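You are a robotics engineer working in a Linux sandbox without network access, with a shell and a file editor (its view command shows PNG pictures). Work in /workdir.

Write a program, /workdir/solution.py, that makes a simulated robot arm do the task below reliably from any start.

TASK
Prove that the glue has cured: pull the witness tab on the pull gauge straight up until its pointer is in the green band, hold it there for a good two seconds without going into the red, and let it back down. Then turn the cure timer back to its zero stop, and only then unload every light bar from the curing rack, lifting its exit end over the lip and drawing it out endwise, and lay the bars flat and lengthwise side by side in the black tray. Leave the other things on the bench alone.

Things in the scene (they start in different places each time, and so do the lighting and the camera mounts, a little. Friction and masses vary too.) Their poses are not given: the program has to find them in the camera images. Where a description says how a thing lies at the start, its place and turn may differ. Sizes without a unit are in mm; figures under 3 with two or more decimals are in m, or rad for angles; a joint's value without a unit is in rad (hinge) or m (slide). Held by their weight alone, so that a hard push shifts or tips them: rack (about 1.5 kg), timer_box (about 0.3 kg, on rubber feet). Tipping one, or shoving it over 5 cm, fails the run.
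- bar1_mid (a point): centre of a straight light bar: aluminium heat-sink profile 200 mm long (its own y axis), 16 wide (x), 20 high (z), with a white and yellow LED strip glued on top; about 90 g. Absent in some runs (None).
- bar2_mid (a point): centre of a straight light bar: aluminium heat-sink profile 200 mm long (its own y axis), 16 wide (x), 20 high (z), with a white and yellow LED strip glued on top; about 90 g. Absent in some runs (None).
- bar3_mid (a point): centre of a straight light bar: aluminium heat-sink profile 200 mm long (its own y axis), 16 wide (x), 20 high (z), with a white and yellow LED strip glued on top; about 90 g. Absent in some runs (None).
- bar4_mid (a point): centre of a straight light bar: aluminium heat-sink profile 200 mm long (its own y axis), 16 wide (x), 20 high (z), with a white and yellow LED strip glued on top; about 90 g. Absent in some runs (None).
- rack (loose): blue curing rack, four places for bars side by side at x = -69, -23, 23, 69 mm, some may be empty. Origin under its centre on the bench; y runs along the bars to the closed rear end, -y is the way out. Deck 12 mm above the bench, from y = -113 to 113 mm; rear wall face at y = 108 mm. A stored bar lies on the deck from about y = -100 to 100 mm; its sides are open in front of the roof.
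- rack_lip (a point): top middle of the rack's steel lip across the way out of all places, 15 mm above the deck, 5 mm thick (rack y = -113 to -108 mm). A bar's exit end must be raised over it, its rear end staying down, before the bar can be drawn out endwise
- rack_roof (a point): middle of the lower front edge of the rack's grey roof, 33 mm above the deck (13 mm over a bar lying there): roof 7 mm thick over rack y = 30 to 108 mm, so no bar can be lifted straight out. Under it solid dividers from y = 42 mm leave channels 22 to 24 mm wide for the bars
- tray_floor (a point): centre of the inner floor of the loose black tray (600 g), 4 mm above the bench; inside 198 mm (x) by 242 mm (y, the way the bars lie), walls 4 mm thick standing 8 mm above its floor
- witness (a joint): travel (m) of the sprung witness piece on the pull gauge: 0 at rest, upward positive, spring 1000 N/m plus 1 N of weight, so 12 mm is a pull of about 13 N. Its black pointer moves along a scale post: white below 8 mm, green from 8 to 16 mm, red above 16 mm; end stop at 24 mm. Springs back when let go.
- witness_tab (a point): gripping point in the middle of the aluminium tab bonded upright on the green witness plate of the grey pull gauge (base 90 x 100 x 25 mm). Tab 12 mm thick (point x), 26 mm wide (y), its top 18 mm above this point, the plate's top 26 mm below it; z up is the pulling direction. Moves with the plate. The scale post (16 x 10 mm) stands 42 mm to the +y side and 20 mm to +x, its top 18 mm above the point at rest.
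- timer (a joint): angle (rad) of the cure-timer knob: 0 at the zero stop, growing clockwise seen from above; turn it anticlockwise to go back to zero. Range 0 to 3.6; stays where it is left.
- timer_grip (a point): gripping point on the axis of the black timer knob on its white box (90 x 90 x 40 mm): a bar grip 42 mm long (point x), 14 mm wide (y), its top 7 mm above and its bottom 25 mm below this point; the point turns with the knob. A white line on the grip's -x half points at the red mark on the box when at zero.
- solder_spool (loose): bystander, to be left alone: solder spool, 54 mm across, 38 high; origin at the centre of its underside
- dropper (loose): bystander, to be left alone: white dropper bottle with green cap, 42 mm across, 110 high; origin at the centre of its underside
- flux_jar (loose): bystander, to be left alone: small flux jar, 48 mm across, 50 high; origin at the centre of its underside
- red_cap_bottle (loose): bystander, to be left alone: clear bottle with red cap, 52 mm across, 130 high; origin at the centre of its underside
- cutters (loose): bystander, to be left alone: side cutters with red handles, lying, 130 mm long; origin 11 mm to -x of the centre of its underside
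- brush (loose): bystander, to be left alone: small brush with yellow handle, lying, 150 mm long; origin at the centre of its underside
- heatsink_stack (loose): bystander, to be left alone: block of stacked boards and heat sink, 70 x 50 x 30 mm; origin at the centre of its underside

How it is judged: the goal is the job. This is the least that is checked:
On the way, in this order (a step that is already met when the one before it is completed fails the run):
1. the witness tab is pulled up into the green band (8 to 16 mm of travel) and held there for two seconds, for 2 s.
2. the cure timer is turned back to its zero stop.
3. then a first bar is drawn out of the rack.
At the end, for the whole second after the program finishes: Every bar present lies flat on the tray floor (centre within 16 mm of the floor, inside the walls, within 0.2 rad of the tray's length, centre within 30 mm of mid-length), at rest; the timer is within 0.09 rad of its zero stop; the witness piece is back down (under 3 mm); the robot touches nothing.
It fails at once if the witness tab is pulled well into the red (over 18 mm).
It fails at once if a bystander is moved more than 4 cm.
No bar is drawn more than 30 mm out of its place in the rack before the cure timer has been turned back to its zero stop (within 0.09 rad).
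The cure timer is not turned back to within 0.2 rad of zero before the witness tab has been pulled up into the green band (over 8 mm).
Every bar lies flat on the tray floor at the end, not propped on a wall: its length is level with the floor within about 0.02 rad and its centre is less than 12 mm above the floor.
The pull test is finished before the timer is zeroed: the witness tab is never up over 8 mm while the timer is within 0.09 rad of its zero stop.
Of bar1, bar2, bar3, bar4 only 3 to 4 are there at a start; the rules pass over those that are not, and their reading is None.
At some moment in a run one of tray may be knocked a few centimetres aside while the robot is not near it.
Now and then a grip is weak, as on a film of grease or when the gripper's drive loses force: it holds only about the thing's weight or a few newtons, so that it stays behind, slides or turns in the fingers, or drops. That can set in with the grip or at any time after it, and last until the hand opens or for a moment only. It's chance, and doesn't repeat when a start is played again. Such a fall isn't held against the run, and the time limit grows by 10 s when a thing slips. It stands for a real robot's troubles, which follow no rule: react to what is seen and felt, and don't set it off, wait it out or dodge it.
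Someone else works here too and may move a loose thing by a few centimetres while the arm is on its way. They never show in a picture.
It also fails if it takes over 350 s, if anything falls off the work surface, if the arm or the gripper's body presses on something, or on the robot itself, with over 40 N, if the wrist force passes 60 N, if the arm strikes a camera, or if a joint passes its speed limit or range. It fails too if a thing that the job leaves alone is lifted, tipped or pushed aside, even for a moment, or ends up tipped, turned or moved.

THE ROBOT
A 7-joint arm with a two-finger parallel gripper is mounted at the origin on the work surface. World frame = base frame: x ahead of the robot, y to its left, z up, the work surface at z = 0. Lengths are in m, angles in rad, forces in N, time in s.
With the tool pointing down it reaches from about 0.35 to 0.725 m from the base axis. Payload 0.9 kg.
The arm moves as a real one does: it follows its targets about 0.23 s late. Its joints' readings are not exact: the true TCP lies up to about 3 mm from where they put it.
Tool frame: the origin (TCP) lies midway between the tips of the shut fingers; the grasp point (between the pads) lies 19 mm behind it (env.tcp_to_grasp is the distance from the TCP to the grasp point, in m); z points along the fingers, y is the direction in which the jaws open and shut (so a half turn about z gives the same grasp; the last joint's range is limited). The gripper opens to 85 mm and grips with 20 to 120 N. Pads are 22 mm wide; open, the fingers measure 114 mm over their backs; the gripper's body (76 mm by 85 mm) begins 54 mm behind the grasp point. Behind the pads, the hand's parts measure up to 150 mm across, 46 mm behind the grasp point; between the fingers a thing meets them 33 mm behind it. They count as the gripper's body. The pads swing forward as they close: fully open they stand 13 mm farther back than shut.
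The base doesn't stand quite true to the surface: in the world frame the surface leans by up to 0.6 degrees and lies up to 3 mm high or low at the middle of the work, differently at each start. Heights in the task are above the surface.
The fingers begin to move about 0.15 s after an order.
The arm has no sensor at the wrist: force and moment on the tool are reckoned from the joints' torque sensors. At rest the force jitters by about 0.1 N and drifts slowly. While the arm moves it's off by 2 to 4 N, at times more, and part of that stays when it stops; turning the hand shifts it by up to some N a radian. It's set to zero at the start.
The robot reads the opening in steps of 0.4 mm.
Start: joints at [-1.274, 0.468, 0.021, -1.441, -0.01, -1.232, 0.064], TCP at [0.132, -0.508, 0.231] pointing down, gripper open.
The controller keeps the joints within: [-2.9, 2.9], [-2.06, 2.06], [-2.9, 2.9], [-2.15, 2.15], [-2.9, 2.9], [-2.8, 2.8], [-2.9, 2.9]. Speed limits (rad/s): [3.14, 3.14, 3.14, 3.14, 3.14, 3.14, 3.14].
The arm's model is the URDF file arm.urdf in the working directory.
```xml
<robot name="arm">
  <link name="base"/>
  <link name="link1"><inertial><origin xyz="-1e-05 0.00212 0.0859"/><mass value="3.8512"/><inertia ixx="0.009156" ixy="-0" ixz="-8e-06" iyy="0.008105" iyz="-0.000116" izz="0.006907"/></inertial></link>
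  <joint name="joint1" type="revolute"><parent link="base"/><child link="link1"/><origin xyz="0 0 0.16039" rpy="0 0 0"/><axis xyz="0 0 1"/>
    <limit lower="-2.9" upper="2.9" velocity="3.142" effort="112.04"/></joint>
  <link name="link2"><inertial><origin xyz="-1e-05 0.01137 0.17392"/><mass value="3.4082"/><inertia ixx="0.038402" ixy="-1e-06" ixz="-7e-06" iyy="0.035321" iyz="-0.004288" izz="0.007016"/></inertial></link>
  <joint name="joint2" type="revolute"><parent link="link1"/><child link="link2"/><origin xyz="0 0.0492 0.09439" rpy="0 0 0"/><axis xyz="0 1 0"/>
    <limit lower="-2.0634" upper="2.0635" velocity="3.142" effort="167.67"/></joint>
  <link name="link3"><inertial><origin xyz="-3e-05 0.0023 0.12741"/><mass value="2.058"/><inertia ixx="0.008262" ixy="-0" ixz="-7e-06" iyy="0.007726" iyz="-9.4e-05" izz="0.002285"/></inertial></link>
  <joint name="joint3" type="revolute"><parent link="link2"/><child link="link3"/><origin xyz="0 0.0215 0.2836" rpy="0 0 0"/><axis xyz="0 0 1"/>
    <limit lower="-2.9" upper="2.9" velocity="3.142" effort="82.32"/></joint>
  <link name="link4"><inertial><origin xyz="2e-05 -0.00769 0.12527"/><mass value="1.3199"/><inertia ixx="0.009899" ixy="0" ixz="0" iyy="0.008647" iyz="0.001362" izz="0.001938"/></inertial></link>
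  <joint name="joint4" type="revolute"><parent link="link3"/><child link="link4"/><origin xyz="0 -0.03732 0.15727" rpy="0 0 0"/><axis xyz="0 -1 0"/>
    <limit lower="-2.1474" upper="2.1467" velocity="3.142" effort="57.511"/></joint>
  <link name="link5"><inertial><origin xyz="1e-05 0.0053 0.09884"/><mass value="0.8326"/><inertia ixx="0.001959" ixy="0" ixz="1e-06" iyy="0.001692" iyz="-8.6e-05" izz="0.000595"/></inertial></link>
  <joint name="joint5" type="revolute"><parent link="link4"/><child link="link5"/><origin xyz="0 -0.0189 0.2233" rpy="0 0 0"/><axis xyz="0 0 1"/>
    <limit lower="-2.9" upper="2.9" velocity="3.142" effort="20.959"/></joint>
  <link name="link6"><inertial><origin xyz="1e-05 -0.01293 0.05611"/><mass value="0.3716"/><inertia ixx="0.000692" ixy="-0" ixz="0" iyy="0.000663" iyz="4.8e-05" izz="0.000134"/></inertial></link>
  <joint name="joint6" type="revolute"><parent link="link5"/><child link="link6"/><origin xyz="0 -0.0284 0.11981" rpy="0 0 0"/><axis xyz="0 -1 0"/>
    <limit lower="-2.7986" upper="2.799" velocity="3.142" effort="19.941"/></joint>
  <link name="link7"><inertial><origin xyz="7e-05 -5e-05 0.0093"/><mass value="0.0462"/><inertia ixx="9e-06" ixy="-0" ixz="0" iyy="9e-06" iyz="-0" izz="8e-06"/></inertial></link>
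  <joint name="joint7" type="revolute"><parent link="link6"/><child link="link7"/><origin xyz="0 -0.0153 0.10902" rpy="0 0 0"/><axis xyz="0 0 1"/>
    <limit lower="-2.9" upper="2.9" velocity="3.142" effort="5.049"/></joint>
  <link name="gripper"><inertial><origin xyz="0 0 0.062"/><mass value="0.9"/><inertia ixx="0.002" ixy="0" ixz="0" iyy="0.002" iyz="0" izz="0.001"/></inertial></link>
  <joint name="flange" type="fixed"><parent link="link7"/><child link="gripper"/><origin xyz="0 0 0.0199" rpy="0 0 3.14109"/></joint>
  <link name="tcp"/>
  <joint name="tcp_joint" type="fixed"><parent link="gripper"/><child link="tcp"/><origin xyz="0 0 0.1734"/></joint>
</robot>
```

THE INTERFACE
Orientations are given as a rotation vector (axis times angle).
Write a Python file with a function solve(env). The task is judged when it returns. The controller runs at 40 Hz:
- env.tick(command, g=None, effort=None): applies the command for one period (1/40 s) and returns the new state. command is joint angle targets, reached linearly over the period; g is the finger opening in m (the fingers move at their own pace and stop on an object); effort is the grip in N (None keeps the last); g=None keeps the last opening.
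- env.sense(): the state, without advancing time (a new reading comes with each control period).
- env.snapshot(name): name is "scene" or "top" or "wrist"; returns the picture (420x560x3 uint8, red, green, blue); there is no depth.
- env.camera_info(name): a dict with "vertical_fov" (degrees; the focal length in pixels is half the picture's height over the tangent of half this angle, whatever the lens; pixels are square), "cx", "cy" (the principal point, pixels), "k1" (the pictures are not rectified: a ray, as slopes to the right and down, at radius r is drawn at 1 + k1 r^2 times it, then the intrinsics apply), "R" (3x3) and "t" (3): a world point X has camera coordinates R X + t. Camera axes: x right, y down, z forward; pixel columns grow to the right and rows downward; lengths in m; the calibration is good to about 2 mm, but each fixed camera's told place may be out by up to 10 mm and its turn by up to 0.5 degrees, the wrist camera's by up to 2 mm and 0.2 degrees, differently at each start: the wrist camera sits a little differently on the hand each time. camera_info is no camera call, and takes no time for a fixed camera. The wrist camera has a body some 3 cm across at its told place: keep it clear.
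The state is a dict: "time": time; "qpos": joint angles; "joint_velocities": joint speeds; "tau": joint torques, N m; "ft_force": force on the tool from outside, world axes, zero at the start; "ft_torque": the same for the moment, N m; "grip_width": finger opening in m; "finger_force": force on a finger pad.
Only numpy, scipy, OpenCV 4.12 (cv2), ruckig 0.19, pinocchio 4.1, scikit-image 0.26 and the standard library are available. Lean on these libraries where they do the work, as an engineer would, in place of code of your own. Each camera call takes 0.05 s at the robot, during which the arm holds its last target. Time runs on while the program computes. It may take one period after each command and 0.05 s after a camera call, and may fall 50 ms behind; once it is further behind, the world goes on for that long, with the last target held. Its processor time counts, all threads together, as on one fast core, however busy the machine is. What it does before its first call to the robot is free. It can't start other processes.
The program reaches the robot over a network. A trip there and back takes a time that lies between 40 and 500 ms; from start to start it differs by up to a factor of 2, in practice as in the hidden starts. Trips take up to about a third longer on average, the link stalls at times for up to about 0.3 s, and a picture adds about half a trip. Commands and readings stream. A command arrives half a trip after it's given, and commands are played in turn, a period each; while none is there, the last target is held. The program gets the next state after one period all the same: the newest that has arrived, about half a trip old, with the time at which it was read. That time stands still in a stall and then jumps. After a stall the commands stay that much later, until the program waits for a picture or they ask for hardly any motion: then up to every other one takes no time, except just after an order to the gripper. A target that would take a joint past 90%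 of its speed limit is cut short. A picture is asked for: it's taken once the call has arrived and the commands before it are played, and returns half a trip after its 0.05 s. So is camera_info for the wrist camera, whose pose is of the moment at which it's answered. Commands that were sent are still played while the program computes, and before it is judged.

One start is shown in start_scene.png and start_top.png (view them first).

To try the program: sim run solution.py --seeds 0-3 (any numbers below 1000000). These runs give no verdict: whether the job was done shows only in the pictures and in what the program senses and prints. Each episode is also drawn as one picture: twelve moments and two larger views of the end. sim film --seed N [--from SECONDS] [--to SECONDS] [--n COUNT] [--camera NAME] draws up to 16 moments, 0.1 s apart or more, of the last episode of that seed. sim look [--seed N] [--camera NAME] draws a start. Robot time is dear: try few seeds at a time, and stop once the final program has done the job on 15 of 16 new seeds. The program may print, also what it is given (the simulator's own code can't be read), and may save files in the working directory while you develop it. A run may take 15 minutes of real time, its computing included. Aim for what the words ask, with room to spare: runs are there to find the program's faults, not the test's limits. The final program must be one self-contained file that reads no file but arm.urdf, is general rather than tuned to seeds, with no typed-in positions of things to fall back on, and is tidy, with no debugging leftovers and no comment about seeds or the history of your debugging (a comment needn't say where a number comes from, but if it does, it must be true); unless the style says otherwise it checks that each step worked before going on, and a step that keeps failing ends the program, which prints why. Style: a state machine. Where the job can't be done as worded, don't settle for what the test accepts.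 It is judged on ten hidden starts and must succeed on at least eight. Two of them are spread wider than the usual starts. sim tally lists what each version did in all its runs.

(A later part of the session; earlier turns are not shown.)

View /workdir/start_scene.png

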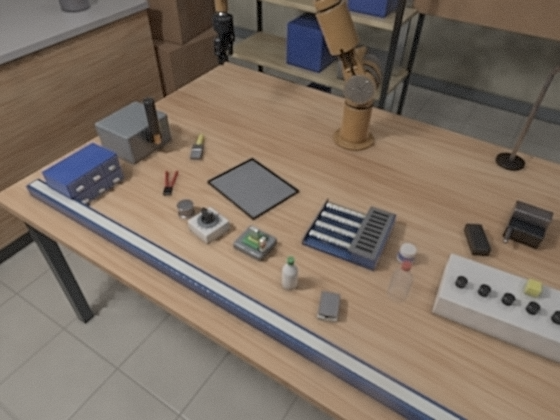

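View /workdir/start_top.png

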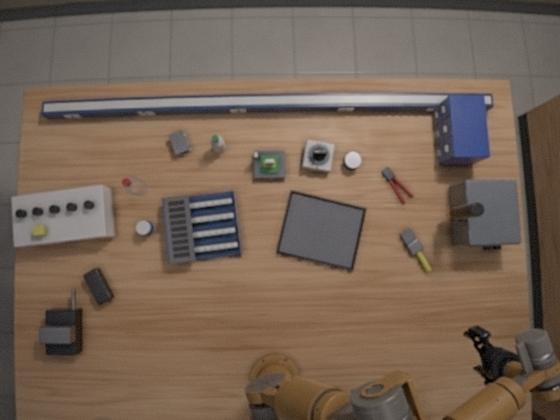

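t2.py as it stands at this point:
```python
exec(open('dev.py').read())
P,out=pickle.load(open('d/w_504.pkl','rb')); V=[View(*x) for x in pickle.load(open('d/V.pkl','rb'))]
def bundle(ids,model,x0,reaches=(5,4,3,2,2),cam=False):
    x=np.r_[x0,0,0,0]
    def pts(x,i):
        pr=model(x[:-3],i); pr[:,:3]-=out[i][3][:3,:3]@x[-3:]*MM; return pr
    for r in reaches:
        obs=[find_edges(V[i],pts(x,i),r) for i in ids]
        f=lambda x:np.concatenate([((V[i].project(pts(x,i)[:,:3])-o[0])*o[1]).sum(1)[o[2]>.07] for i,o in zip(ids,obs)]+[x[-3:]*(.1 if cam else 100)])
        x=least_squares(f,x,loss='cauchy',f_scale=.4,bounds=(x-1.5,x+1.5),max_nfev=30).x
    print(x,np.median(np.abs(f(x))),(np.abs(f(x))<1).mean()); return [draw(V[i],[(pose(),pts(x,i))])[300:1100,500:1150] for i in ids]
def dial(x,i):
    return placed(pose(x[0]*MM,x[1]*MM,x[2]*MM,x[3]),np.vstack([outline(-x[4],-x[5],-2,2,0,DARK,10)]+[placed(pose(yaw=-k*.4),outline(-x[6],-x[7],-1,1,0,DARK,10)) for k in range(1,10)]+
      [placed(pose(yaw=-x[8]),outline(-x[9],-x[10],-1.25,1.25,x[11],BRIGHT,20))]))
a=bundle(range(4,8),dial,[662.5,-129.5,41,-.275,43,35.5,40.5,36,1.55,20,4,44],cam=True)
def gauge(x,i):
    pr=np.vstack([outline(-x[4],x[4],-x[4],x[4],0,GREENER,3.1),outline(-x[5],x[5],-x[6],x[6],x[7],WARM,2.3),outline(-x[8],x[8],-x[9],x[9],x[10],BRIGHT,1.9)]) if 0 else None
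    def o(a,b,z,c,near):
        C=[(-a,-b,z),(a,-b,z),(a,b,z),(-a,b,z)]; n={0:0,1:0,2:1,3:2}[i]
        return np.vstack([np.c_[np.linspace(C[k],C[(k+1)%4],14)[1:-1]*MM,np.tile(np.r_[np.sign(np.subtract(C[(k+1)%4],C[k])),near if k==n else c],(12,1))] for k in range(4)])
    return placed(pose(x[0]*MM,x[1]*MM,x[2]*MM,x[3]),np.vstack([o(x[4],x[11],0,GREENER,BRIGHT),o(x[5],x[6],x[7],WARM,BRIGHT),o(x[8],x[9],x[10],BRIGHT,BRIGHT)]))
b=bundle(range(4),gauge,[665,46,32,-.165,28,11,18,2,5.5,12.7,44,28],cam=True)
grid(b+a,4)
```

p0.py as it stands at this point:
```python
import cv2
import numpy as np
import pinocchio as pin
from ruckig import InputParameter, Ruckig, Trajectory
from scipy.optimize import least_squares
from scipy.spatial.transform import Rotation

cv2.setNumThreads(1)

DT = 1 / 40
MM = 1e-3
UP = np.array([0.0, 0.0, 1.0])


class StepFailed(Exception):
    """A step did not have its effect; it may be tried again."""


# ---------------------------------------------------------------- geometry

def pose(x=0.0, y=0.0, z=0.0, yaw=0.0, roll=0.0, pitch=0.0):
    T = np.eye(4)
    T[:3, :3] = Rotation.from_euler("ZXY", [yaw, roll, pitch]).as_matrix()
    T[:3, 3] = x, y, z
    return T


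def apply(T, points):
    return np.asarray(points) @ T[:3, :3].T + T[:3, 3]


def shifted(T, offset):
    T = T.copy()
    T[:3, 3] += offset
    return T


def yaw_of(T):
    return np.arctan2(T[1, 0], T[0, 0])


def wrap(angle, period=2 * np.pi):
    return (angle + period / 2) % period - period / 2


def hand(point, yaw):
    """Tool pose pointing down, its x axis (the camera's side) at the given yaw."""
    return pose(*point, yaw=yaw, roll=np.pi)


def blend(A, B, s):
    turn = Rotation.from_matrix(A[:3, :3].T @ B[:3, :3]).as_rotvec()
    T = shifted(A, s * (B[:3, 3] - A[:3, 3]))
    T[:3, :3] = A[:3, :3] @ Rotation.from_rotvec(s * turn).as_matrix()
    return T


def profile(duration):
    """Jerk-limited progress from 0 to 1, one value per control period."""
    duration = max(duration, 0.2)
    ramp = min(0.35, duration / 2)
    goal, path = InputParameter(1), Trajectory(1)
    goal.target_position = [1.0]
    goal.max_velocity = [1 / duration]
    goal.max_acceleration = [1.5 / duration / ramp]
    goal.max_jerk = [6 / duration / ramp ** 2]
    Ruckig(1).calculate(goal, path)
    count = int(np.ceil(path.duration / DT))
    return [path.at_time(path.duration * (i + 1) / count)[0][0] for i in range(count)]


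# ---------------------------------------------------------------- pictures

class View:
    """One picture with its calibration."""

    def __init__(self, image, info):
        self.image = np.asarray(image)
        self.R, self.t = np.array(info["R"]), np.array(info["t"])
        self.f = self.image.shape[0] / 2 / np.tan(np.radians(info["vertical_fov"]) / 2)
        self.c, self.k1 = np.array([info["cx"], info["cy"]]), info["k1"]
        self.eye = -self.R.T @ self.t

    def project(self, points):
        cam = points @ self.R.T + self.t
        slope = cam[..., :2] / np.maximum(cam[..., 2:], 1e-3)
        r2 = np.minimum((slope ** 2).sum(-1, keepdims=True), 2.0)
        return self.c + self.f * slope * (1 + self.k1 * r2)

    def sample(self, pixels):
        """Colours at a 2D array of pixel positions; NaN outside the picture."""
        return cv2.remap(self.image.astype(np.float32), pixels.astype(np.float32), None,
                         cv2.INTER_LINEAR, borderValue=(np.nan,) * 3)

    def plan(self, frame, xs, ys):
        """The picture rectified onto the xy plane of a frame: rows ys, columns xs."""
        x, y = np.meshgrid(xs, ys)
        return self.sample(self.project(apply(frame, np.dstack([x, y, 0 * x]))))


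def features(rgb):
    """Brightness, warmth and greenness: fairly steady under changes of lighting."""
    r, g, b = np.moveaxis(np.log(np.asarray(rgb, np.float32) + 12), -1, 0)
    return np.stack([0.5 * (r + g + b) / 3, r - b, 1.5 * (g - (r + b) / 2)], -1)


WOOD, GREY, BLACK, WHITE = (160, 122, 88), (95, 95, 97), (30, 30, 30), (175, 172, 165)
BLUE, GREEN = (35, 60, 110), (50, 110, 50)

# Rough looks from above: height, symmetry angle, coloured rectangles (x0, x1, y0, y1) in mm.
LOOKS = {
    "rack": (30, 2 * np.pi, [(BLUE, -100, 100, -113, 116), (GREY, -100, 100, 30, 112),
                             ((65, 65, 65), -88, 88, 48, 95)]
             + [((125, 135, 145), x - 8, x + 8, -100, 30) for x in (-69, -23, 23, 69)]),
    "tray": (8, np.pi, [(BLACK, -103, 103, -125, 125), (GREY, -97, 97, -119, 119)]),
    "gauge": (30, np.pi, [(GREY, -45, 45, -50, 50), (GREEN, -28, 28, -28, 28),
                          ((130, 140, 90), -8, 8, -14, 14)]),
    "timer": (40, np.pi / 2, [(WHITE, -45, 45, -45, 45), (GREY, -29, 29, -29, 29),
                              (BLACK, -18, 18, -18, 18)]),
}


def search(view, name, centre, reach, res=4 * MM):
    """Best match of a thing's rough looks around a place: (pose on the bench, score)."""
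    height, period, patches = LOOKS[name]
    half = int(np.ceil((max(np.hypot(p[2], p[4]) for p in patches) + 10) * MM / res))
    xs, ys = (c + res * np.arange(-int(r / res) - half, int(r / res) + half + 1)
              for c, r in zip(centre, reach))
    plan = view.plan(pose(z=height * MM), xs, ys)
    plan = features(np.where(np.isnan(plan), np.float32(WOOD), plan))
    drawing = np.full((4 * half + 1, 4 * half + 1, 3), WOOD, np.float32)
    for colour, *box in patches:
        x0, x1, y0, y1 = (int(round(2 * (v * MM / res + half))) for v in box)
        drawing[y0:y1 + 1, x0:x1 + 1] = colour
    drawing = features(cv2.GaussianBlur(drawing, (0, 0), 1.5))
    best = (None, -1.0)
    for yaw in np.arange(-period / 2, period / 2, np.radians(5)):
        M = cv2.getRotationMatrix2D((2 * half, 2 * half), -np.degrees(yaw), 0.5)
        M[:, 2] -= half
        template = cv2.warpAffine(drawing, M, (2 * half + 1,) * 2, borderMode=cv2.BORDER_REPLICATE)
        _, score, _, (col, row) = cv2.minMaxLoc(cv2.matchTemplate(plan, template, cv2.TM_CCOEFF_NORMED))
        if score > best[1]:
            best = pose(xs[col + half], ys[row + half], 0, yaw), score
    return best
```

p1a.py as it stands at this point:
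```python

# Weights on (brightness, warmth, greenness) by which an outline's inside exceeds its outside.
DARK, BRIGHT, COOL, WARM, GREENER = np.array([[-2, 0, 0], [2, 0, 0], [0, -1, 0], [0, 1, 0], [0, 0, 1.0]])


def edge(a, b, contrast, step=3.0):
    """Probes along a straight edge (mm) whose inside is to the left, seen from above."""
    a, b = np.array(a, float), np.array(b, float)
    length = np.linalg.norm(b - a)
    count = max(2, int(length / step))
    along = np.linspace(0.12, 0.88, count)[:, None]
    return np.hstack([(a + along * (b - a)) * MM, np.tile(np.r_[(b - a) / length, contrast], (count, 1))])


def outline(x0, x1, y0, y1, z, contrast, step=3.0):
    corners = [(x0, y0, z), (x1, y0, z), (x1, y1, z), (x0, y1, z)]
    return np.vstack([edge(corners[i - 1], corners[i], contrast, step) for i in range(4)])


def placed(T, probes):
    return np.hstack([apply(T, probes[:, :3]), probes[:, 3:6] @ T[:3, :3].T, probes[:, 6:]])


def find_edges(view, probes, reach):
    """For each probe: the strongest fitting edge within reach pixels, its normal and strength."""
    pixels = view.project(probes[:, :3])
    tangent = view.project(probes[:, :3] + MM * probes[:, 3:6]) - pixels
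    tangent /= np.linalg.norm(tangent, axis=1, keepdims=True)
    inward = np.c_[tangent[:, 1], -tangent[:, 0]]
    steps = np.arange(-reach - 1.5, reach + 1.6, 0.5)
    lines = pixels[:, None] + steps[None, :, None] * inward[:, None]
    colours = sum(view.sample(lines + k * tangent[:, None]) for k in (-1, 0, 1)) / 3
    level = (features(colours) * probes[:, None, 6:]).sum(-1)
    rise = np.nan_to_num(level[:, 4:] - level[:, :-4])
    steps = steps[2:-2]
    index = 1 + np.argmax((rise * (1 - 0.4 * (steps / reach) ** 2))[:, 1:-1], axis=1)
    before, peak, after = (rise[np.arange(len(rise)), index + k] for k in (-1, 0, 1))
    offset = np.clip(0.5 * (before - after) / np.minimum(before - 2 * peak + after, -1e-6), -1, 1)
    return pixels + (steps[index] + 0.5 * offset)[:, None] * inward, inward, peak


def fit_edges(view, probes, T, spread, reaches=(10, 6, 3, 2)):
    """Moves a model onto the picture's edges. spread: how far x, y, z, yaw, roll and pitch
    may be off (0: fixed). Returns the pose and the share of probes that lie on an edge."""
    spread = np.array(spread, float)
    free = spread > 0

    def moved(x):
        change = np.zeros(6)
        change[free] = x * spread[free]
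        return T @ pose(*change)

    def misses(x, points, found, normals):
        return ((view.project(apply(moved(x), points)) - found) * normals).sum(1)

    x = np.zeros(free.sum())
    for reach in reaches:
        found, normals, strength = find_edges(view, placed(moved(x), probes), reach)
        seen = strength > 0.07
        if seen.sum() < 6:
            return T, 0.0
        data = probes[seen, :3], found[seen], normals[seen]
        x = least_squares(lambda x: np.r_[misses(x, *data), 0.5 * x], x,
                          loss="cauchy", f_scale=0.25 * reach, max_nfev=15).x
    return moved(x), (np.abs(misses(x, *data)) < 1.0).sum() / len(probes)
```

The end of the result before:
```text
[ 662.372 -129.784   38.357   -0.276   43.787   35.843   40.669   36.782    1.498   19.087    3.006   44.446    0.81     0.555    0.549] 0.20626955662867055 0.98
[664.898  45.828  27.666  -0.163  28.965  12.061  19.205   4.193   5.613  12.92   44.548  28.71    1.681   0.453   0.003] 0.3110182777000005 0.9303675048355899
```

```bash
cd /workdir; sed -i "s/cam=True/cam=False/" t2.py; timeout 600 python t2.py && python -c "
import cv2;cv2.imwrite('m.png',cv2.resize(cv2.imread('m.png'),None,fx=.7,fy=.7,interpolation=cv2.INTER_AREA))"
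cat > t3.py <<'E'
exec(open('dev.py').read())
P,out=pickle.load(open('d/w_504.pkl','rb')); V=[View(*x) for x in pickle.load(open('d/V.pkl','rb'))]
T=P['rack']@pose(yaw=-.025)
def rect(i,T,g): 
    im=np.nan_to_num(V[i].plan(T,g,g))[...,::-1].astype(np.uint8).copy(); return im
g=np.arange(-.13,.13,.00025)
grid([rect(8,shifted(T,[0,0,.052]),g),rect(11,shifted(P['tray'],[0,0,.012]),g*1.1)],2,'m2.png')
E
python t3.py
```

View /workdir/m.png

View /workdir/m2.png

```text
[ 662.42  -129.768   41.181   -0.276   43.325   35.48    40.287   36.407    1.499   18.888    2.977   44.062    0.       0.494    0.   ] 0.22831511383564623 0.9799426934097422
[665.115  45.882  32.635  -0.162  28.34   11.822  18.89    3.955   5.507  12.747  43.56   28.264   0.      0.323   0.   ] 0.3284941074828863 0.8938223938223938
```

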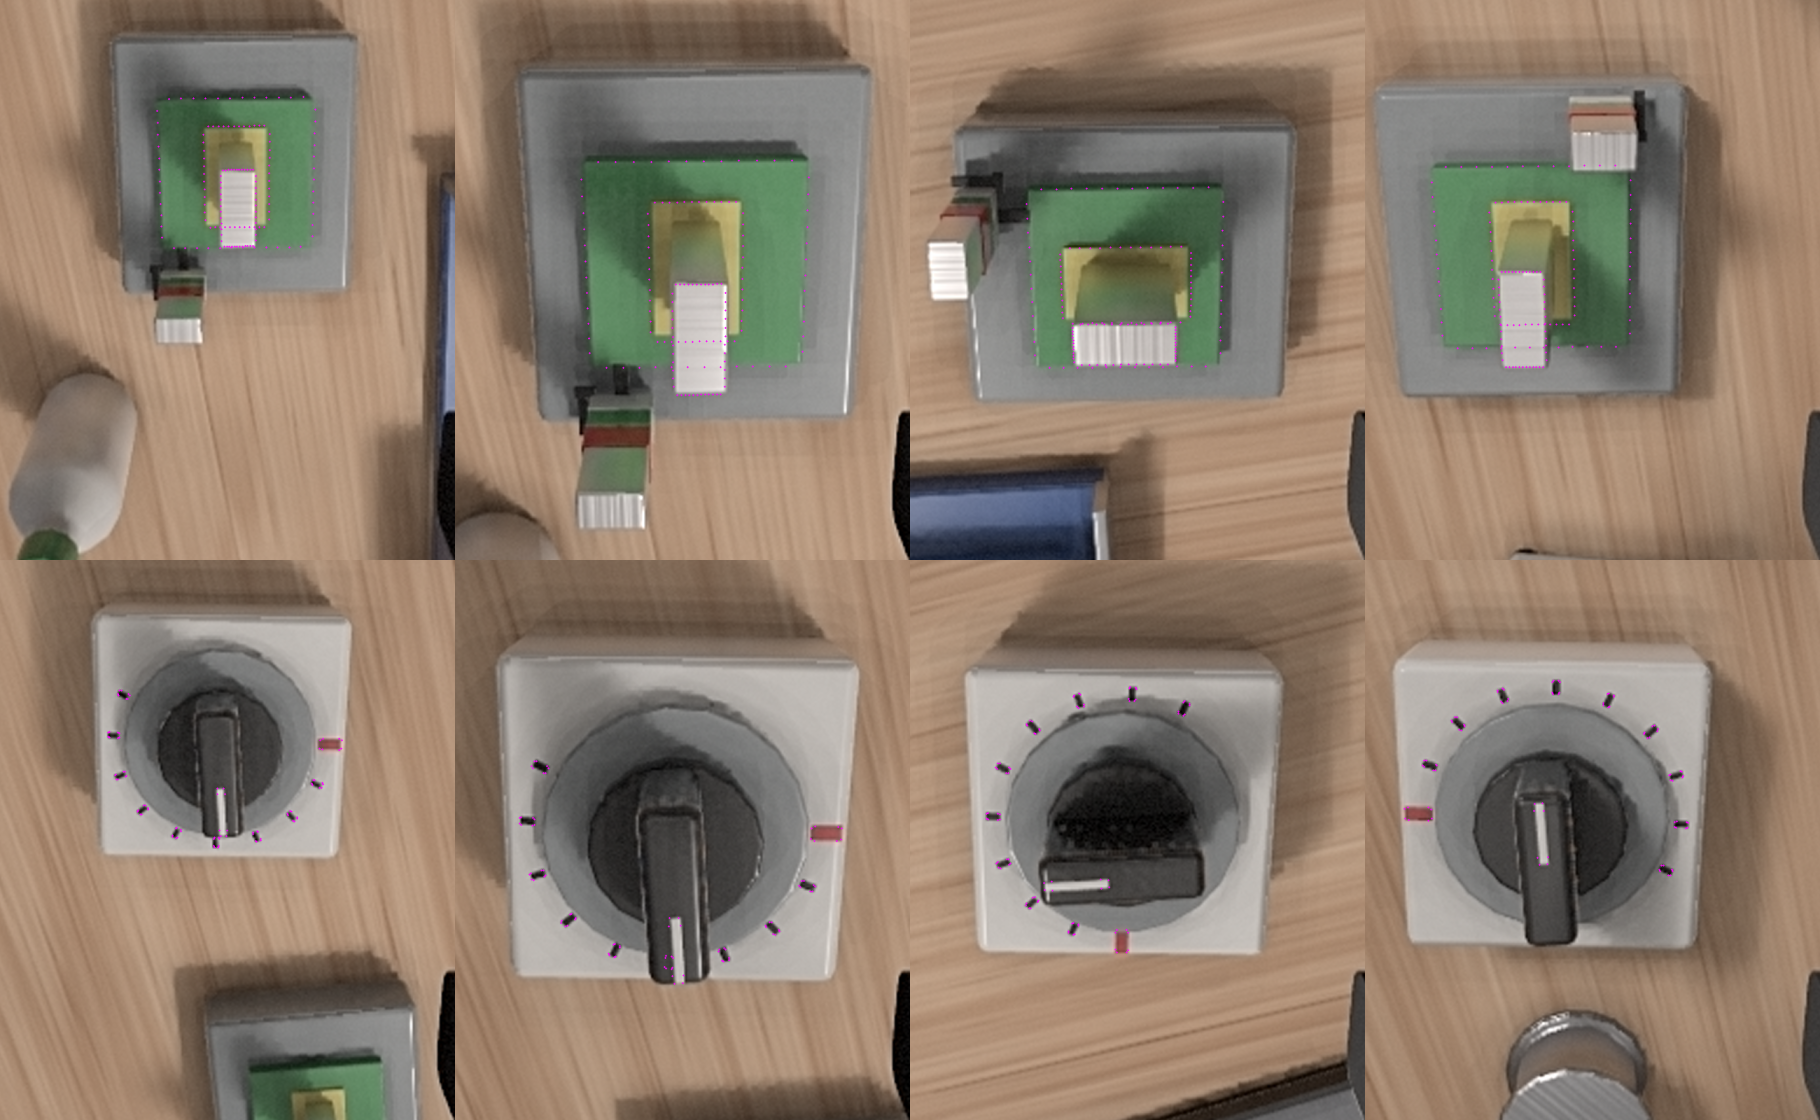

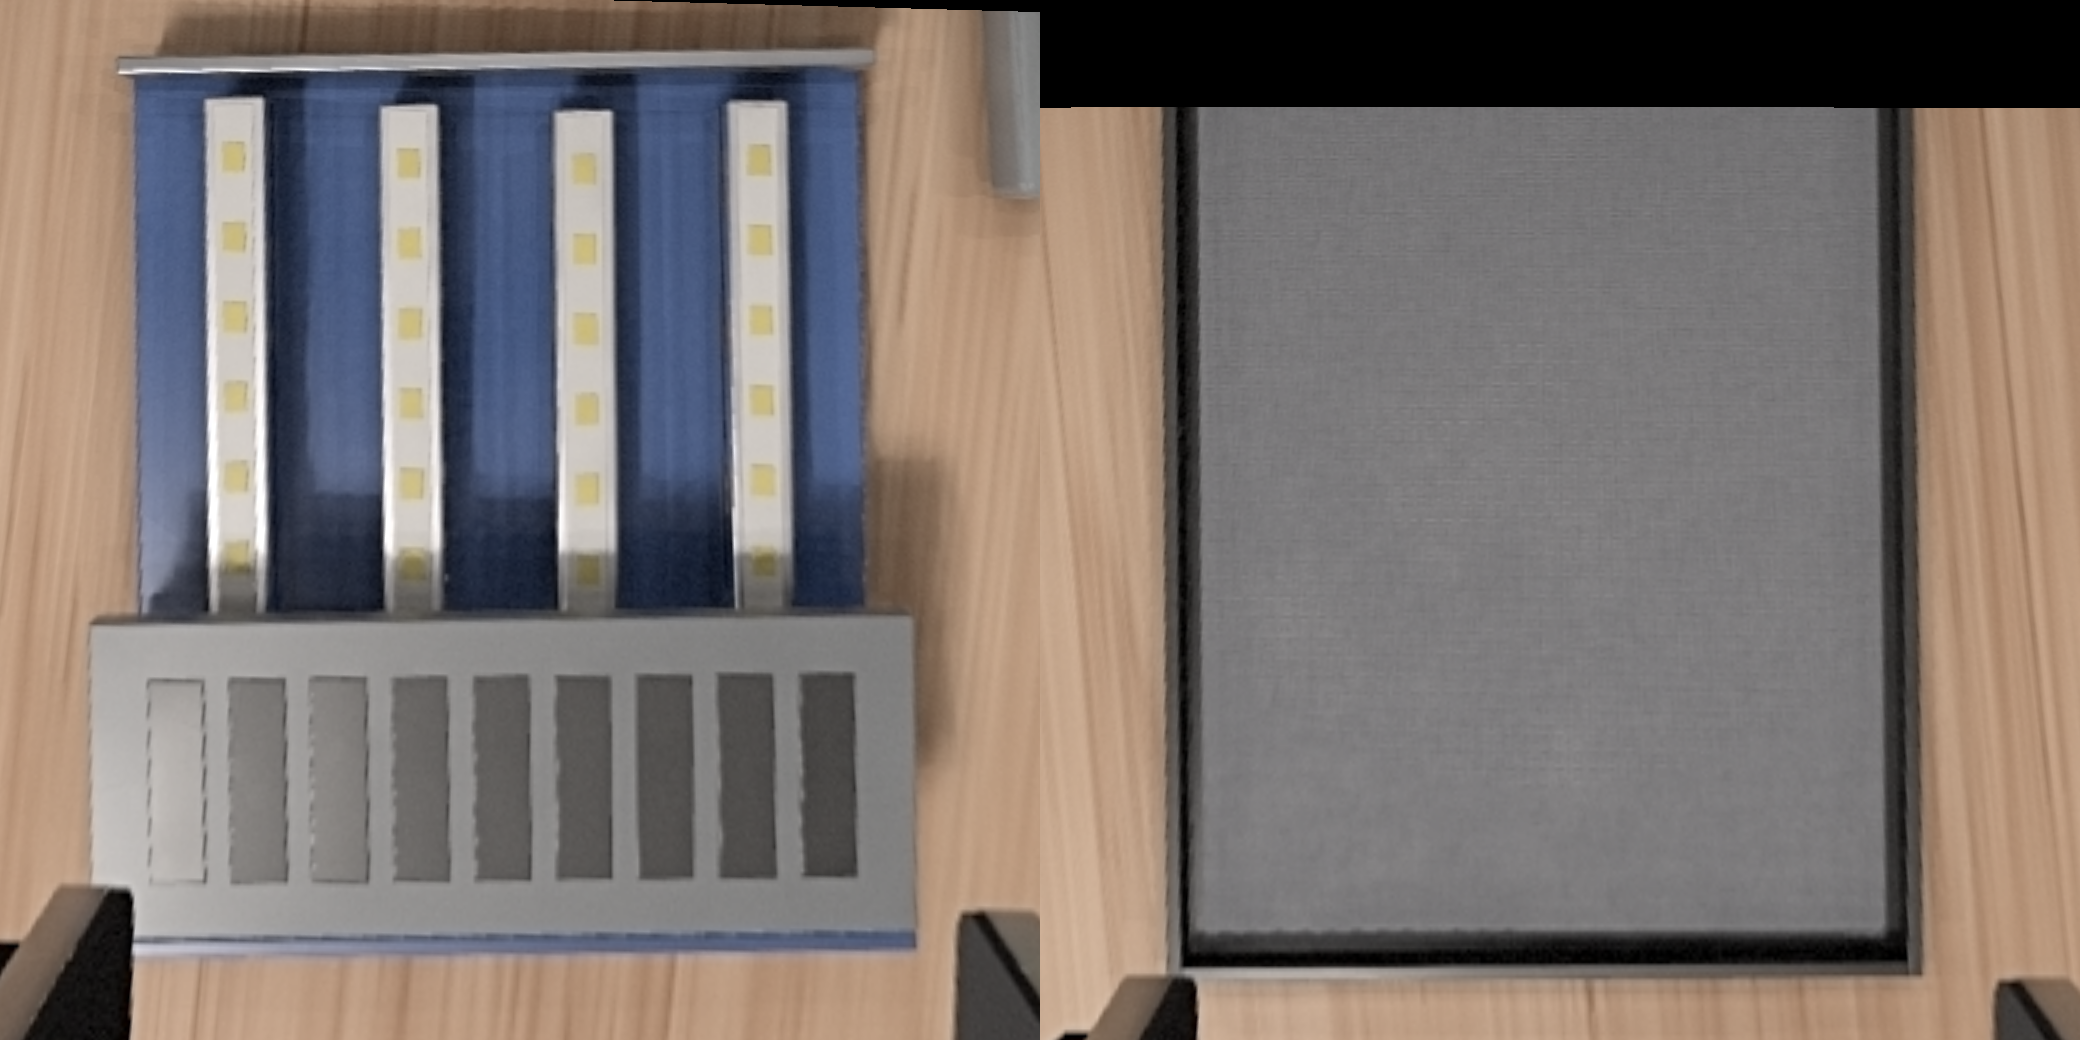

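```bash
cd /workdir; python - <<'E'
s=open('p0.py').read()
a=s.index('class View:'); b=s.index('    def project')
s=s[:a]+'''class View:
    """One picture with its calibration; frame is the camera's pose, if not the told one."""

    def __init__(self, image, info, frame=None):
        self.image = np.asarray(image, np.float32)
        self.frame = told_pose(info) if frame is None else frame
        self.R, self.eye = self.frame[:3, :3], self.frame[:3, 3]
        self.f = self.image.shape[0] / 2 / np.tan(np.radians(info["vertical_fov"]) / 2)
        self.c, self.k1 = np.array([info["cx"], info["cy"]]), info["k1"]

'''+s[b:]
s=s.replace("cam = points @ self.R.T + self.t","cam = (points - self.eye) @ self.R")
s=s.replace("self.image.astype(np.float32), pixels","self.image, pixels")
s=s.replace('''    def sample(''','''    def on_plane(self, pixels, z):
        """Where the rays through some pixels meet the level plane at height z."""
        slope = (pixels - self.c) / self.f
        slope /= 1 + self.k1 * (slope ** 2).sum(1, keepdims=True)
        rays = np.c_[slope, np.ones(len(slope))] @ self.R.T
        return self.eye + rays * (z - self.eye[2]) / rays[:, 2:]

    def sample(''')
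s=s.replace('''class View:''','''def told_pose(info):
    T = np.eye(4)
    T[:3, :3], T[:3, 3] = info["R"], info["t"]
    return np.linalg.inv(T)


class View:''')
s=s.replace('''def yaw_of''','''def relative(A, B):
    """Pose B in the frame A."""
    return np.linalg.solve(A, B)


def tilt_of(T):
    """How far the y axis points upward."""
    return np.arcsin(T[2, 1])


def yaw_of''')
open('p0.py','w').write(s)
E
cat > p1b.py <<'E'

# Edge models in mm. Things have their origin on the bench; the open pads are in the tool frame.
PADS = np.vstack([edge(a, b, DARK, step) for a, b, step in (
    ((10, 42.6, -14.6), (-8, 42.6, -14.6), 2), ((-8, -42.6, -14.6), (10, -42.6, -14.6), 2),
    ((-9.9, 42.6, -17), (-9.9, 42.6, -42), 2), ((-9.9, -42.6, -42), (-9.9, -42.6, -17), 2),
    ((12.1, 49, -18.1), (12.1, 43, -18.1), 0.7), ((12.1, -43, -18.1), (12.1, -49, -18.1), 0.7))])

PLATE_TOP, TAB_TOP = 32, 76
PLATE = np.vstack([edge((28.2, -28.2, PLATE_TOP), (28.2, 28.2, PLATE_TOP), GREENER, 2),
                   edge((28.2, 28.2, PLATE_TOP), (-28.2, 28.2, PLATE_TOP), GREENER, 2),
                   edge((-28.2, 28.2, PLATE_TOP), (-28.2, -28.2, PLATE_TOP), GREENER, 2),
                   edge((-28.2, -28.2, PLATE_TOP), (28.2, -28.2, PLATE_TOP), BRIGHT, 2)])
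WITNESS = np.vstack([PLATE, outline(-5.6, 5.6, -12.8, 12.8, TAB_TOP, BRIGHT, 2)])

KNOB_TOP = 84.5
BOX = outline(-45, 45, -45, 45, 39, COOL)
DIAL = np.vstack([outline(-43.3, -35.5, -2, 2, 40.5, DARK, 1.5)] + [
    placed(pose(yaw=-0.4 * k), outline(-40.3, -36.4, -1, 1, 40.5, DARK)) for k in range(1, 10)])
KNOB_LINE = outline(-19, -3, -1.25, 1.25, KNOB_TOP, BRIGHT, 1)

DECK, LIP_TOP, LIP_Y, ROOF_Y, ROOF_TOP = 12, 27, -108, 30, 52
SLOTS = np.array([-69, -23, 23, 69])
RACK = np.vstack(
    [edge((103, ROOF_Y, ROOF_TOP), (103, 113, ROOF_TOP), COOL),
     edge((103, 113, ROOF_TOP), (-103, 113, ROOF_TOP), COOL, 6),
     edge((-103, 113, ROOF_TOP), (-103, ROOF_Y, ROOF_TOP), COOL),
     edge((99, LIP_Y, DECK), (99, ROOF_Y, DECK), COOL, 5),
     edge((-99, ROOF_Y, DECK), (-99, LIP_Y, DECK), COOL, 5),
     edge((103, LIP_Y, LIP_TOP), (-103, LIP_Y, LIP_TOP), BRIGHT, 6)]
    + [edge((x - 14, ROOF_Y, 45), (x + 14, ROOF_Y, 45), WARM, 2) for x in (-46, 0, 46)])

TRAY_FLOOR = 4
TRAY = np.vstack([outline(-103, 103, -125, 125, 12, COOL, 6), outline(-96, 96, -118, 118, 4.5, BRIGHT, 6)])

# A bar has its origin in the middle of its underside.
BAR_TOP, LED_PITCH = 20, 21.25
LEDS = np.array([(0, LED_PITCH * k, BAR_TOP + 1) for k in range(-4, 5)]) * MM

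ON_BENCH = (0.01, 0.01, 0.004, 0.1, 0, 0)


def near(view, name, guess, res):
    """A thing's rough pose in a wrist picture, allowing for it having been moved."""
    T, _ = search(view, name, guess[:2, 3], (0.07, 0.07), res, yaw_of(guess), 0.7)
    return shifted(T, guess[2, 3] * UP)


def confirmed(name, fit, least):
    T, share = fit
    if share < least or abs(T[2, 3]) > 0.015:
        raise StepFailed(f"the {name} is not recognised ({share:.0%} of its edges seen)")
    return T


def locate_gauge(view, guess):
    T, _ = fit_edges(view, PLATE, near(view, "gauge", guess, 2 * MM), ON_BENCH, (16, 8, 4))
    return confirmed("gauge", fit_edges(view, WITNESS, T, ON_BENCH, (5, 3, 2)), 0.45)


def locate_timer(view, guess):
    """The timer box, the red mark on its -x side, and the knob's angle."""
    box, _ = fit_edges(view, BOX, near(view, "timer", guess, 2 * MM), ON_BENCH, (16, 8, 4))
    fits = [fit_edges(view, DIAL, box @ pose(yaw=k * np.pi / 2), (0.002, 0.002, 0.003, 0.02, 0, 0), (4, 3, 2))
            for k in range(4)]
    box = confirmed("timer", max(fits, key=lambda fit: fit[1]), 0.55)
    angles = np.arange(-0.2, 3.8, 0.02)
    stripe = np.array([[(-r, y, KNOB_TOP) for r in range(5, 18)] for y in (-3.5, 0, 3.5)]) * MM
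    contrast = []
    for angle in angles:
        left, middle, right = view.sample(view.project(apply(box @ pose(yaw=-angle), stripe))).mean(-1)
        contrast.append(np.nan_to_num(middle - np.maximum(left, right)).mean())
    angle = angles[np.argmax(contrast)]
    knob = box @ pose(yaw=-angle)
    line, share = fit_edges(view, KNOB_LINE, knob, (0.0003, 0.0003, 0.0003, 0.1, 0, 0), (4, 2, 2))
    if share < 0.5:
        raise StepFailed("the white line on the timer knob is not recognised")
    return box, angle - yaw_of(relative(knob, line))


def locate_rack(view, guess):
    return confirmed("rack", fit_edges(view, RACK, near(view, "rack", guess, 4 * MM), ON_BENCH, (14, 7, 3, 2)), 0.45)


def locate_tray(view, guess):
    return confirmed("tray", fit_edges(view, TRAY, near(view, "tray", guess, 4 * MM), ON_BENCH, (16, 8, 3, 2)), 0.35)


def led_spots(view):
    """Pixel centres of small yellow patches on white."""
    _, warmth, green = np.moveaxis(features(cv2.GaussianBlur(view.image, (0, 0), 0.8)), -1, 0)
    yellow = cv2.morphologyEx(green, cv2.MORPH_TOPHAT, np.ones((31, 31), np.uint8))
    count, labels, boxes, _ = cv2.connectedComponentsWithStats((yellow > 0.14).astype(np.uint8))
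    spots = []
    for label in range(1, count):
        x, y, w, h, area = boxes[label]
        if area < 12 or max(w, h) > 34 or area < 0.4 * w * h:
            continue
        if min(x, y, labels.shape[1] - x - w, labels.shape[0] - y - h) < 3:
            continue
        window = np.s_[y - 3:y + h + 3, x - 3:x + w + 3]
        inside = labels[window] == label
        if np.median(warmth[window][inside]) - np.median(warmth[window][~inside]) > 0.15:
            rows, cols = np.nonzero(inside)
            spots.append((x - 3 + cols.mean(), y - 3 + rows.mean()))
    return np.array(spots).reshape(-1, 2)


def led_rows(points):
    """Splits points into evenly spaced straight rows: [(indices, places in the row)]."""
    left, rows = np.arange(len(points)), []
    while True:
        best = (left[:0], None)
        for i in left:
            for j in left[left > i]:
                step = points[j] - points[i]
                pitch = np.linalg.norm(step)
                if not 0.75 < pitch / (LED_PITCH * MM) < 1.35:
                    continue
                offsets = points[left] - points[i]
                places = offsets @ step / pitch ** 2
                aside = np.linalg.norm(offsets - places[:, None] * step, axis=1)
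                fits = (aside < 2.5 * MM) & (np.abs(places - places.round()) < 0.3) & (np.abs(places) < 8.5)
                places = places[fits].round().astype(int)
                if len(set(places)) == len(places) > len(best[0]) and np.ptp(places) < 9:
                    best = left[fits], places - places.min()
        if len(best[0]) < 4:
            return rows
        rows.append(best)
        left = np.setdiff1d(left, best[0])


def fit_leds(view, pixels, leds, T):
    """The bar pose that puts the given LEDs on the given pixels, and the mean miss."""
    spread = np.array([0.03, 0.03, 0.02, 0.3, 0.15])

    def misses(x):
        seen = view.project(apply(T @ pose(*(x * spread)), leds))
        return np.r_[(seen - pixels).ravel(), 0.3 * x]

    result = least_squares(misses, np.zeros(5), loss="soft_l1", f_scale=0.4)
    return T @ pose(*(result.x * spread)), np.abs(result.fun[:-5]).mean()


def end_contrast(view, bar, rack):
    """How plainly the strip stops at the ends of a supposed bar, where they are in sight."""
    total = 0.0
    for side in (-1, 1):
        points = apply(bar, np.array([[(x, side * y, BAR_TOP) for x in (-2, 0, 2)] for y in (95, 105)]) * MM)
        x, y, _ = apply(np.linalg.inv(rack), points[1, 1]) / MM
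        inside, outside = features(view.sample(view.project(points))).mean(1)
        if not (abs(x) < 103 and ROOF_Y - 5 < y < 113):
            total += max(0.0, np.nan_to_num(2 * (inside - outside)[0] + abs(outside[1]) - abs(inside[1])))
    return total


def find_bars(view, rack, height=0.028):
    """Poses of the bars whose LEDs show, their y axes turned like the rack's."""
    spots = led_spots(view)
    points, bars = view.on_plane(spots, height), []
    for members, places in led_rows(points):
        along, start = np.polyfit(places, points[members], 1)
        T = pose(*(start + 4 * along - LEDS[4]), yaw=np.arctan2(-along[0], along[1]))
        T, miss = fit_leds(view, spots[members], LEDS[places], T)
        if miss < 1.0:
            T = max((T @ pose(y=-k * LED_PITCH * MM) for k in range(9 - places.max())),
                    key=lambda bar: end_contrast(view, bar, rack))
            bars.append(T if T[:3, 1] @ rack[:3, 1] > 0 else T @ pose(yaw=np.pi))
    return bars

E
python - <<'E'
s=open('/workdir/p0.py').read()
s=s.replace("def search(view, name, centre, reach, res=4 * MM):","def search(view, name, centre, reach, res=4 * MM, heading=0.0, turn=np.pi):")
s=s.replace("for yaw in np.arange(-period / 2, period / 2, np.radians(5)):","turn = min(turn, period / 2)\n    for yaw in heading + np.arange(-turn, turn, np.radians(5)):")
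open('/workdir/p0.py','w').write(s)
E
cat > t.py <<'E'
exec(open('dev.py').read())
P,out=pickle.load(open('d/w_504.pkl','rb')); V=[View(*x) for x in pickle.load(open('d/V.pkl','rb'))]
for i in range(2): t=time.time();print(p6(locate_gauge(V[i],P['gauge'])),time.time()-t)
for i in range(4,8): t=time.time();T,a=locate_timer(V[i],P['timer']); print(p6(T),a,time.time()-t)
t=time.time();R=locate_rack(V[8],P['rack']); print(p6(R),time.time()-t)
for i in (8,9,10): T,q=fit_edges(V[i],RACK,R,ON_BENCH,(3,2));print(p6(T),q)
pr=placed(R,RACK); f,n,s=find_edges(V[8],pr,4); print(((f-V[8].project(pr[:,:3]))*n).sum(1).round(1))
t=time.time();Y=locate_tray(V[11],P['tray']); print(p6(Y),time.time()-t)
pr=placed(Y,TRAY); f,n,s=find_edges(V[11],pr,4); print(((f-V[11].project(pr[:,:3]))*n).sum(1)[s>.07].round(1))
for i in (0,8,9,10):
    t=time.time()
    for b in find_bars(V[i],R): print(i,p6(relative(R,b)))
    print(time.time()-t)
# reach
for q3 in (-.9,-.6,-.3,0,.3,.6):
  for r in np.arange(.42,.28,-.002):
    try: q=arm.ik(hand([r,0,.01],-1.57),np.array([0,.8,q3,-2,0,-.4,1.5]))
    except StepFailed: break
  print(q3,r,q)
E
python t.py
```

```text
[666.013  45.942   1.833  -0.173   0.      0.   ] 0.23653936386108398
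[665.424  45.391   1.396  -0.168   0.      0.   ] 0.22528791427612305
[ 663.388 -129.664    0.016   -0.277    0.       0.   ] 1.4953071264243472 0.5026431083679199
[ 662.73  -129.981    0.664   -0.275    0.       0.   ] 1.4969812746443443 0.48220109939575195
[ 662.638 -129.321    1.211   -0.276    0.       0.   ] 1.4964903497954467 0.5635457038879395
Traceback (most recent call last):
  File "/workdir/t.py", line 4, in <module>
    for i in range(4,8): t=time.time();T,a=locate_timer(V[i],P['timer']); print(p6(T),a,time.time()-t)
                                           ~~~~~~~~~~~~^^^^^^^^^^^^^^^^^
  File "<string>", line 65, in locate_timer
  File "<string>", line 51, in confirmed
StepFailed: the timer is not recognised (13% of its edges seen)
```

```bash
cd /workdir; python - <<'E'
s=open('p1a.py').read()
s=s.replace('''def find_edges''','''def skyline(view, T, probes):
    """The probes on a box's top edges whose side faces the camera cannot see."""
    towards = apply(np.linalg.inv(T), view.eye) - probes[:, :3]
    return probes[np.cross(probes[:, 3:6], towards)[:, 2] > 0]


def find_edges''')
open('p1a.py','w').write(s)
s=open('p1b.py').read()
s=s.replace('''    box, _ = fit_edges(view, BOX, near(view, "timer", guess, 2 * MM), ON_BENCH, (16, 8, 4))
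''','''    box = near(view, "timer", guess, 2 * MM)
    box, _ = fit_edges(view, skyline(view, box, BOX), box, ON_BENCH, (20, 8, 4))
''')
open('p1b.py','w').write(s)
E
python t.py
```

```text
[666.013  45.942   1.833  -0.173   0.      0.   ] 0.21456599235534668
[665.424  45.391   1.396  -0.168   0.      0.   ] 0.23131275177001953
[ 663.387 -129.679    0.065   -0.277    0.       0.   ] 1.4952329701615141 0.49316883087158203
[ 662.728 -129.982    0.667   -0.275    0.       0.   ] 1.497046435215695 0.4809603691101074
[ 662.637 -129.321    1.207   -0.276    0.       0.   ] 1.4965319084640223 0.5152549743652344
[ 661.938 -129.726    0.424   -0.276    0.       0.   ] 1.4995287190224453 0.5449037551879883
[496.592 189.99    3.969  -0.126   0.      0.   ] 0.18994641304016113
[496.547 189.997   3.968  -0.126   0.      0.   ] 0.7431192660550459
[496.302 189.848   3.106  -0.129   0.      0.   ] 0.5
[490.88  195.802  -5.568  -0.119   0.      0.   ] 0.27522935779816515
[-0.4 -0.5 -0.5 -0.6 -0.6 -0.6 -0.5 -0.6 -0.7 -0.8 -0.3 -0.3 -0.3  0.   0.2  0.5  0.7  0.4  0.5  0.6  0.8  0.8  0.9  0.7  0.7  0.8  0.9  0.1  0.1  0.2  0.3
  0.3  0.3  0.2  0.3  0.3  0.3  0.3  0.2  0.3  0.3  0.4  0.2  0.1  0.2  0.4  0.3  0.1 -0.   0.1  0.3  0.3  0.1  0.1  0.1  0.2  0.4  0.2  0.1 -0.   0.1 -0.1
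  2.  -0.1  3.   2.8  3.   2.8  2.7  3.   2.8  3.   3.   2.9  3.2  3.   3.   3.2  3.   3.4  3.4  3.   3.4  3.5  3.4  3.5  3.   3.5 -4.5 -4.  -4.5 -4.5 -4.5
 -4.5 -4.5 -4.5 -4.  -4.5 -4.5 -4.5 -4.5 -4.5 -4.5 -4.  -4.5 -4.  -4.5 -4.  -4.5 -4.5 -4.  -4.  -4.  -4.  -4.  -1.5 -1.1 -1.1 -0.9 -1.  -0.8 -0.9 -0.7 -0.7
 -0.9 -0.5 -0.6 -0.5 -0.4 -0.4 -0.3 -0.4 -0.2 -0.1 -0.3 -0.1 -0.1 -0.3 -0.3 -0.1 -0.2 -0.3 -0.4 -0.4 -0.1 -0.1  0.1 -0.  -0.1 -0.3  0.  -0.1  0.  -0.3  0.1
  0.   0.1 -0.   0.   0.   0.3  0.   0.1 -0.1  0.   0.1  0.1 -0.2 -0.   0.1  0.   0.2 -0.1  0.1  0.2 -0.3 -0.5 -0.4  0.1  0.  -0.1 -0.1 -0.  -0.1 -0.1 -0.
  0.3  0.4  0.3  0.2 -0.1  0.   0.1  0.   0.   0.   0.1  0.1  0.3  0.4  0.4  0.3  0.4 -0.   0.2  1.   0.7  0.5  0.4  0.3  0.4  0.4  0.3  0.3  0.3  0.3  0.
  0.1]
[ 426.605 -123.71    -1.511    0.079    0.       0.   ] 0.21912717819213867
[-0.2  0.1 -0.2  0.1 -0.   0.3  0.   0.4  0.1  0.4  0.2  0.4  0.4  0.4  0.5  0.2  0.5  0.4  0.2  0.5  0.1  0.5  0.5  0.2  0.6  0.4  0.2  0.6  0.4  0.2  0.6
  0.4  0.2  0.7  0.5  0.3  0.7  0.6  0.5  0.4  0.9  0.7  0.5  0.7  0.5  0.5  0.8  0.5  0.6  0.5  0.5  0.3  0.4  0.7  0.4  0.6  0.3  0.5  0.3  0.5  0.2  0.5
  0.1  0.5  0.2  0.4  0.1  0.4  0.1  0.3  0.1  0.4  0.   0.3  0.   0.3  0.1 -0.1  0.1 -0.   0.3  0.   0.5  0.4  0.3  0.1  0.1  0.2 -0.  -0.   0.   0.   0.
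  0.   0.1  0.  -0.2  0.1 -0.   0.1  0.3  0.3 -0.3 -0.4 -0.5 -0.6 -0.8 -0.8 -1.  -1.1 -1.  -0.9 -0.9 -1.  -1.  -0.8 -4.5 -4.5 -4.5 -4.5 -4.5 -4.5 -4.5 -4.5
 -4.5 -0.5 -0.3 -0.5 -0.3 -0.5 -0.4 -0.5 -0.3 -0.5 -0.4 -0.5 -0.4 -0.2 -0.4 -0.2 -0.4 -0.3 -0.2 -0.4 -0.2 -0.2 -0.2 -0.2 -0.3 -0.3 -0.2 -0.3 -0.4 -0.1 -0.3
 -0.1 -0.3 -0.2 -0.3 -0.4 -0.1 -0.4 -0.1 -0.4 -0.1 -0.4 -0.2 -0.4 -0.3 -0.4 -0.7 -0.4 -0.7 -0.5 -0.6 -0.4 -0.5 -0.2 -0.5 -0.5 -0.5 -0.7 -0.6 -0.6 -0.8 -0.6
 -0.8 -0.6 -0.7 -0.7 -0.6 -0.9 -0.6 -0.8 -1.1 -1.9 -1.1 -2.  -2.  -1.1 -1.  -1.6 -1.2 -1.5 -1.5 -1.4 -0.5  0.3 -1.5 -0.   0.4  0.4  0.8  0.7 -4.3 -4.4 -4.2
 -4.3 -4.3 -4.2 -4.3 -4.2 -4.3 -4.2 -4.5 -4.5]
0.03883934020996094
8 [71.218  2.822  8.187  0.006  0.02   0.   ]
8 [-68.457  -0.273   7.712   0.003   0.003   0.   ]
8 [24.654  4.278  8.659  0.003  0.007  0.   ]
8 [-21.828   2.509   8.677   0.002   0.026   0.   ]
0.141312837600708
9 [70.972  1.657  9.609  0.002  0.009 -0.   ]
9 [-68.592  -1.082   8.938   0.002   0.009  -0.   ]
9 [-22.      1.374   9.562   0.001   0.015  -0.   ]
9 [24.474  3.494  9.367  0.004  0.01   0.   ]
0.14699244499206543
10 [70.635  1.517 10.347  0.005  0.017  0.   ]
10 [-68.789  -1.219   9.855  -0.003   0.016  -0.   ]
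10 [24.135  3.269 10.157  0.002  0.016 -0.   ]
10 [-22.207   1.07   10.089  -0.      0.013   0.   ]
0.18761968612670898
-0.9 0.3099999999999999 [ 0.653  0.891 -0.9   -2.116  1.132 -0.739  0.548]
-0.6 0.3299999999999999 [ 0.494  0.726 -0.6   -2.112  0.807 -0.545  0.863]
-0.3 0.35799999999999993 [ 0.298  0.631 -0.3   -2.111  0.408 -0.454  1.252]
0 0.38999999999999996 [ 0.075  0.586  0.    -2.112 -0.    -0.444  1.645]
0.3 0.42 [ 0.075  0.586  0.    -2.112 -0.    -0.444  1.645]
0.6 0.42 [ 0.075  0.586  0.    -2.112 -0.    -0.444  1.645]
```

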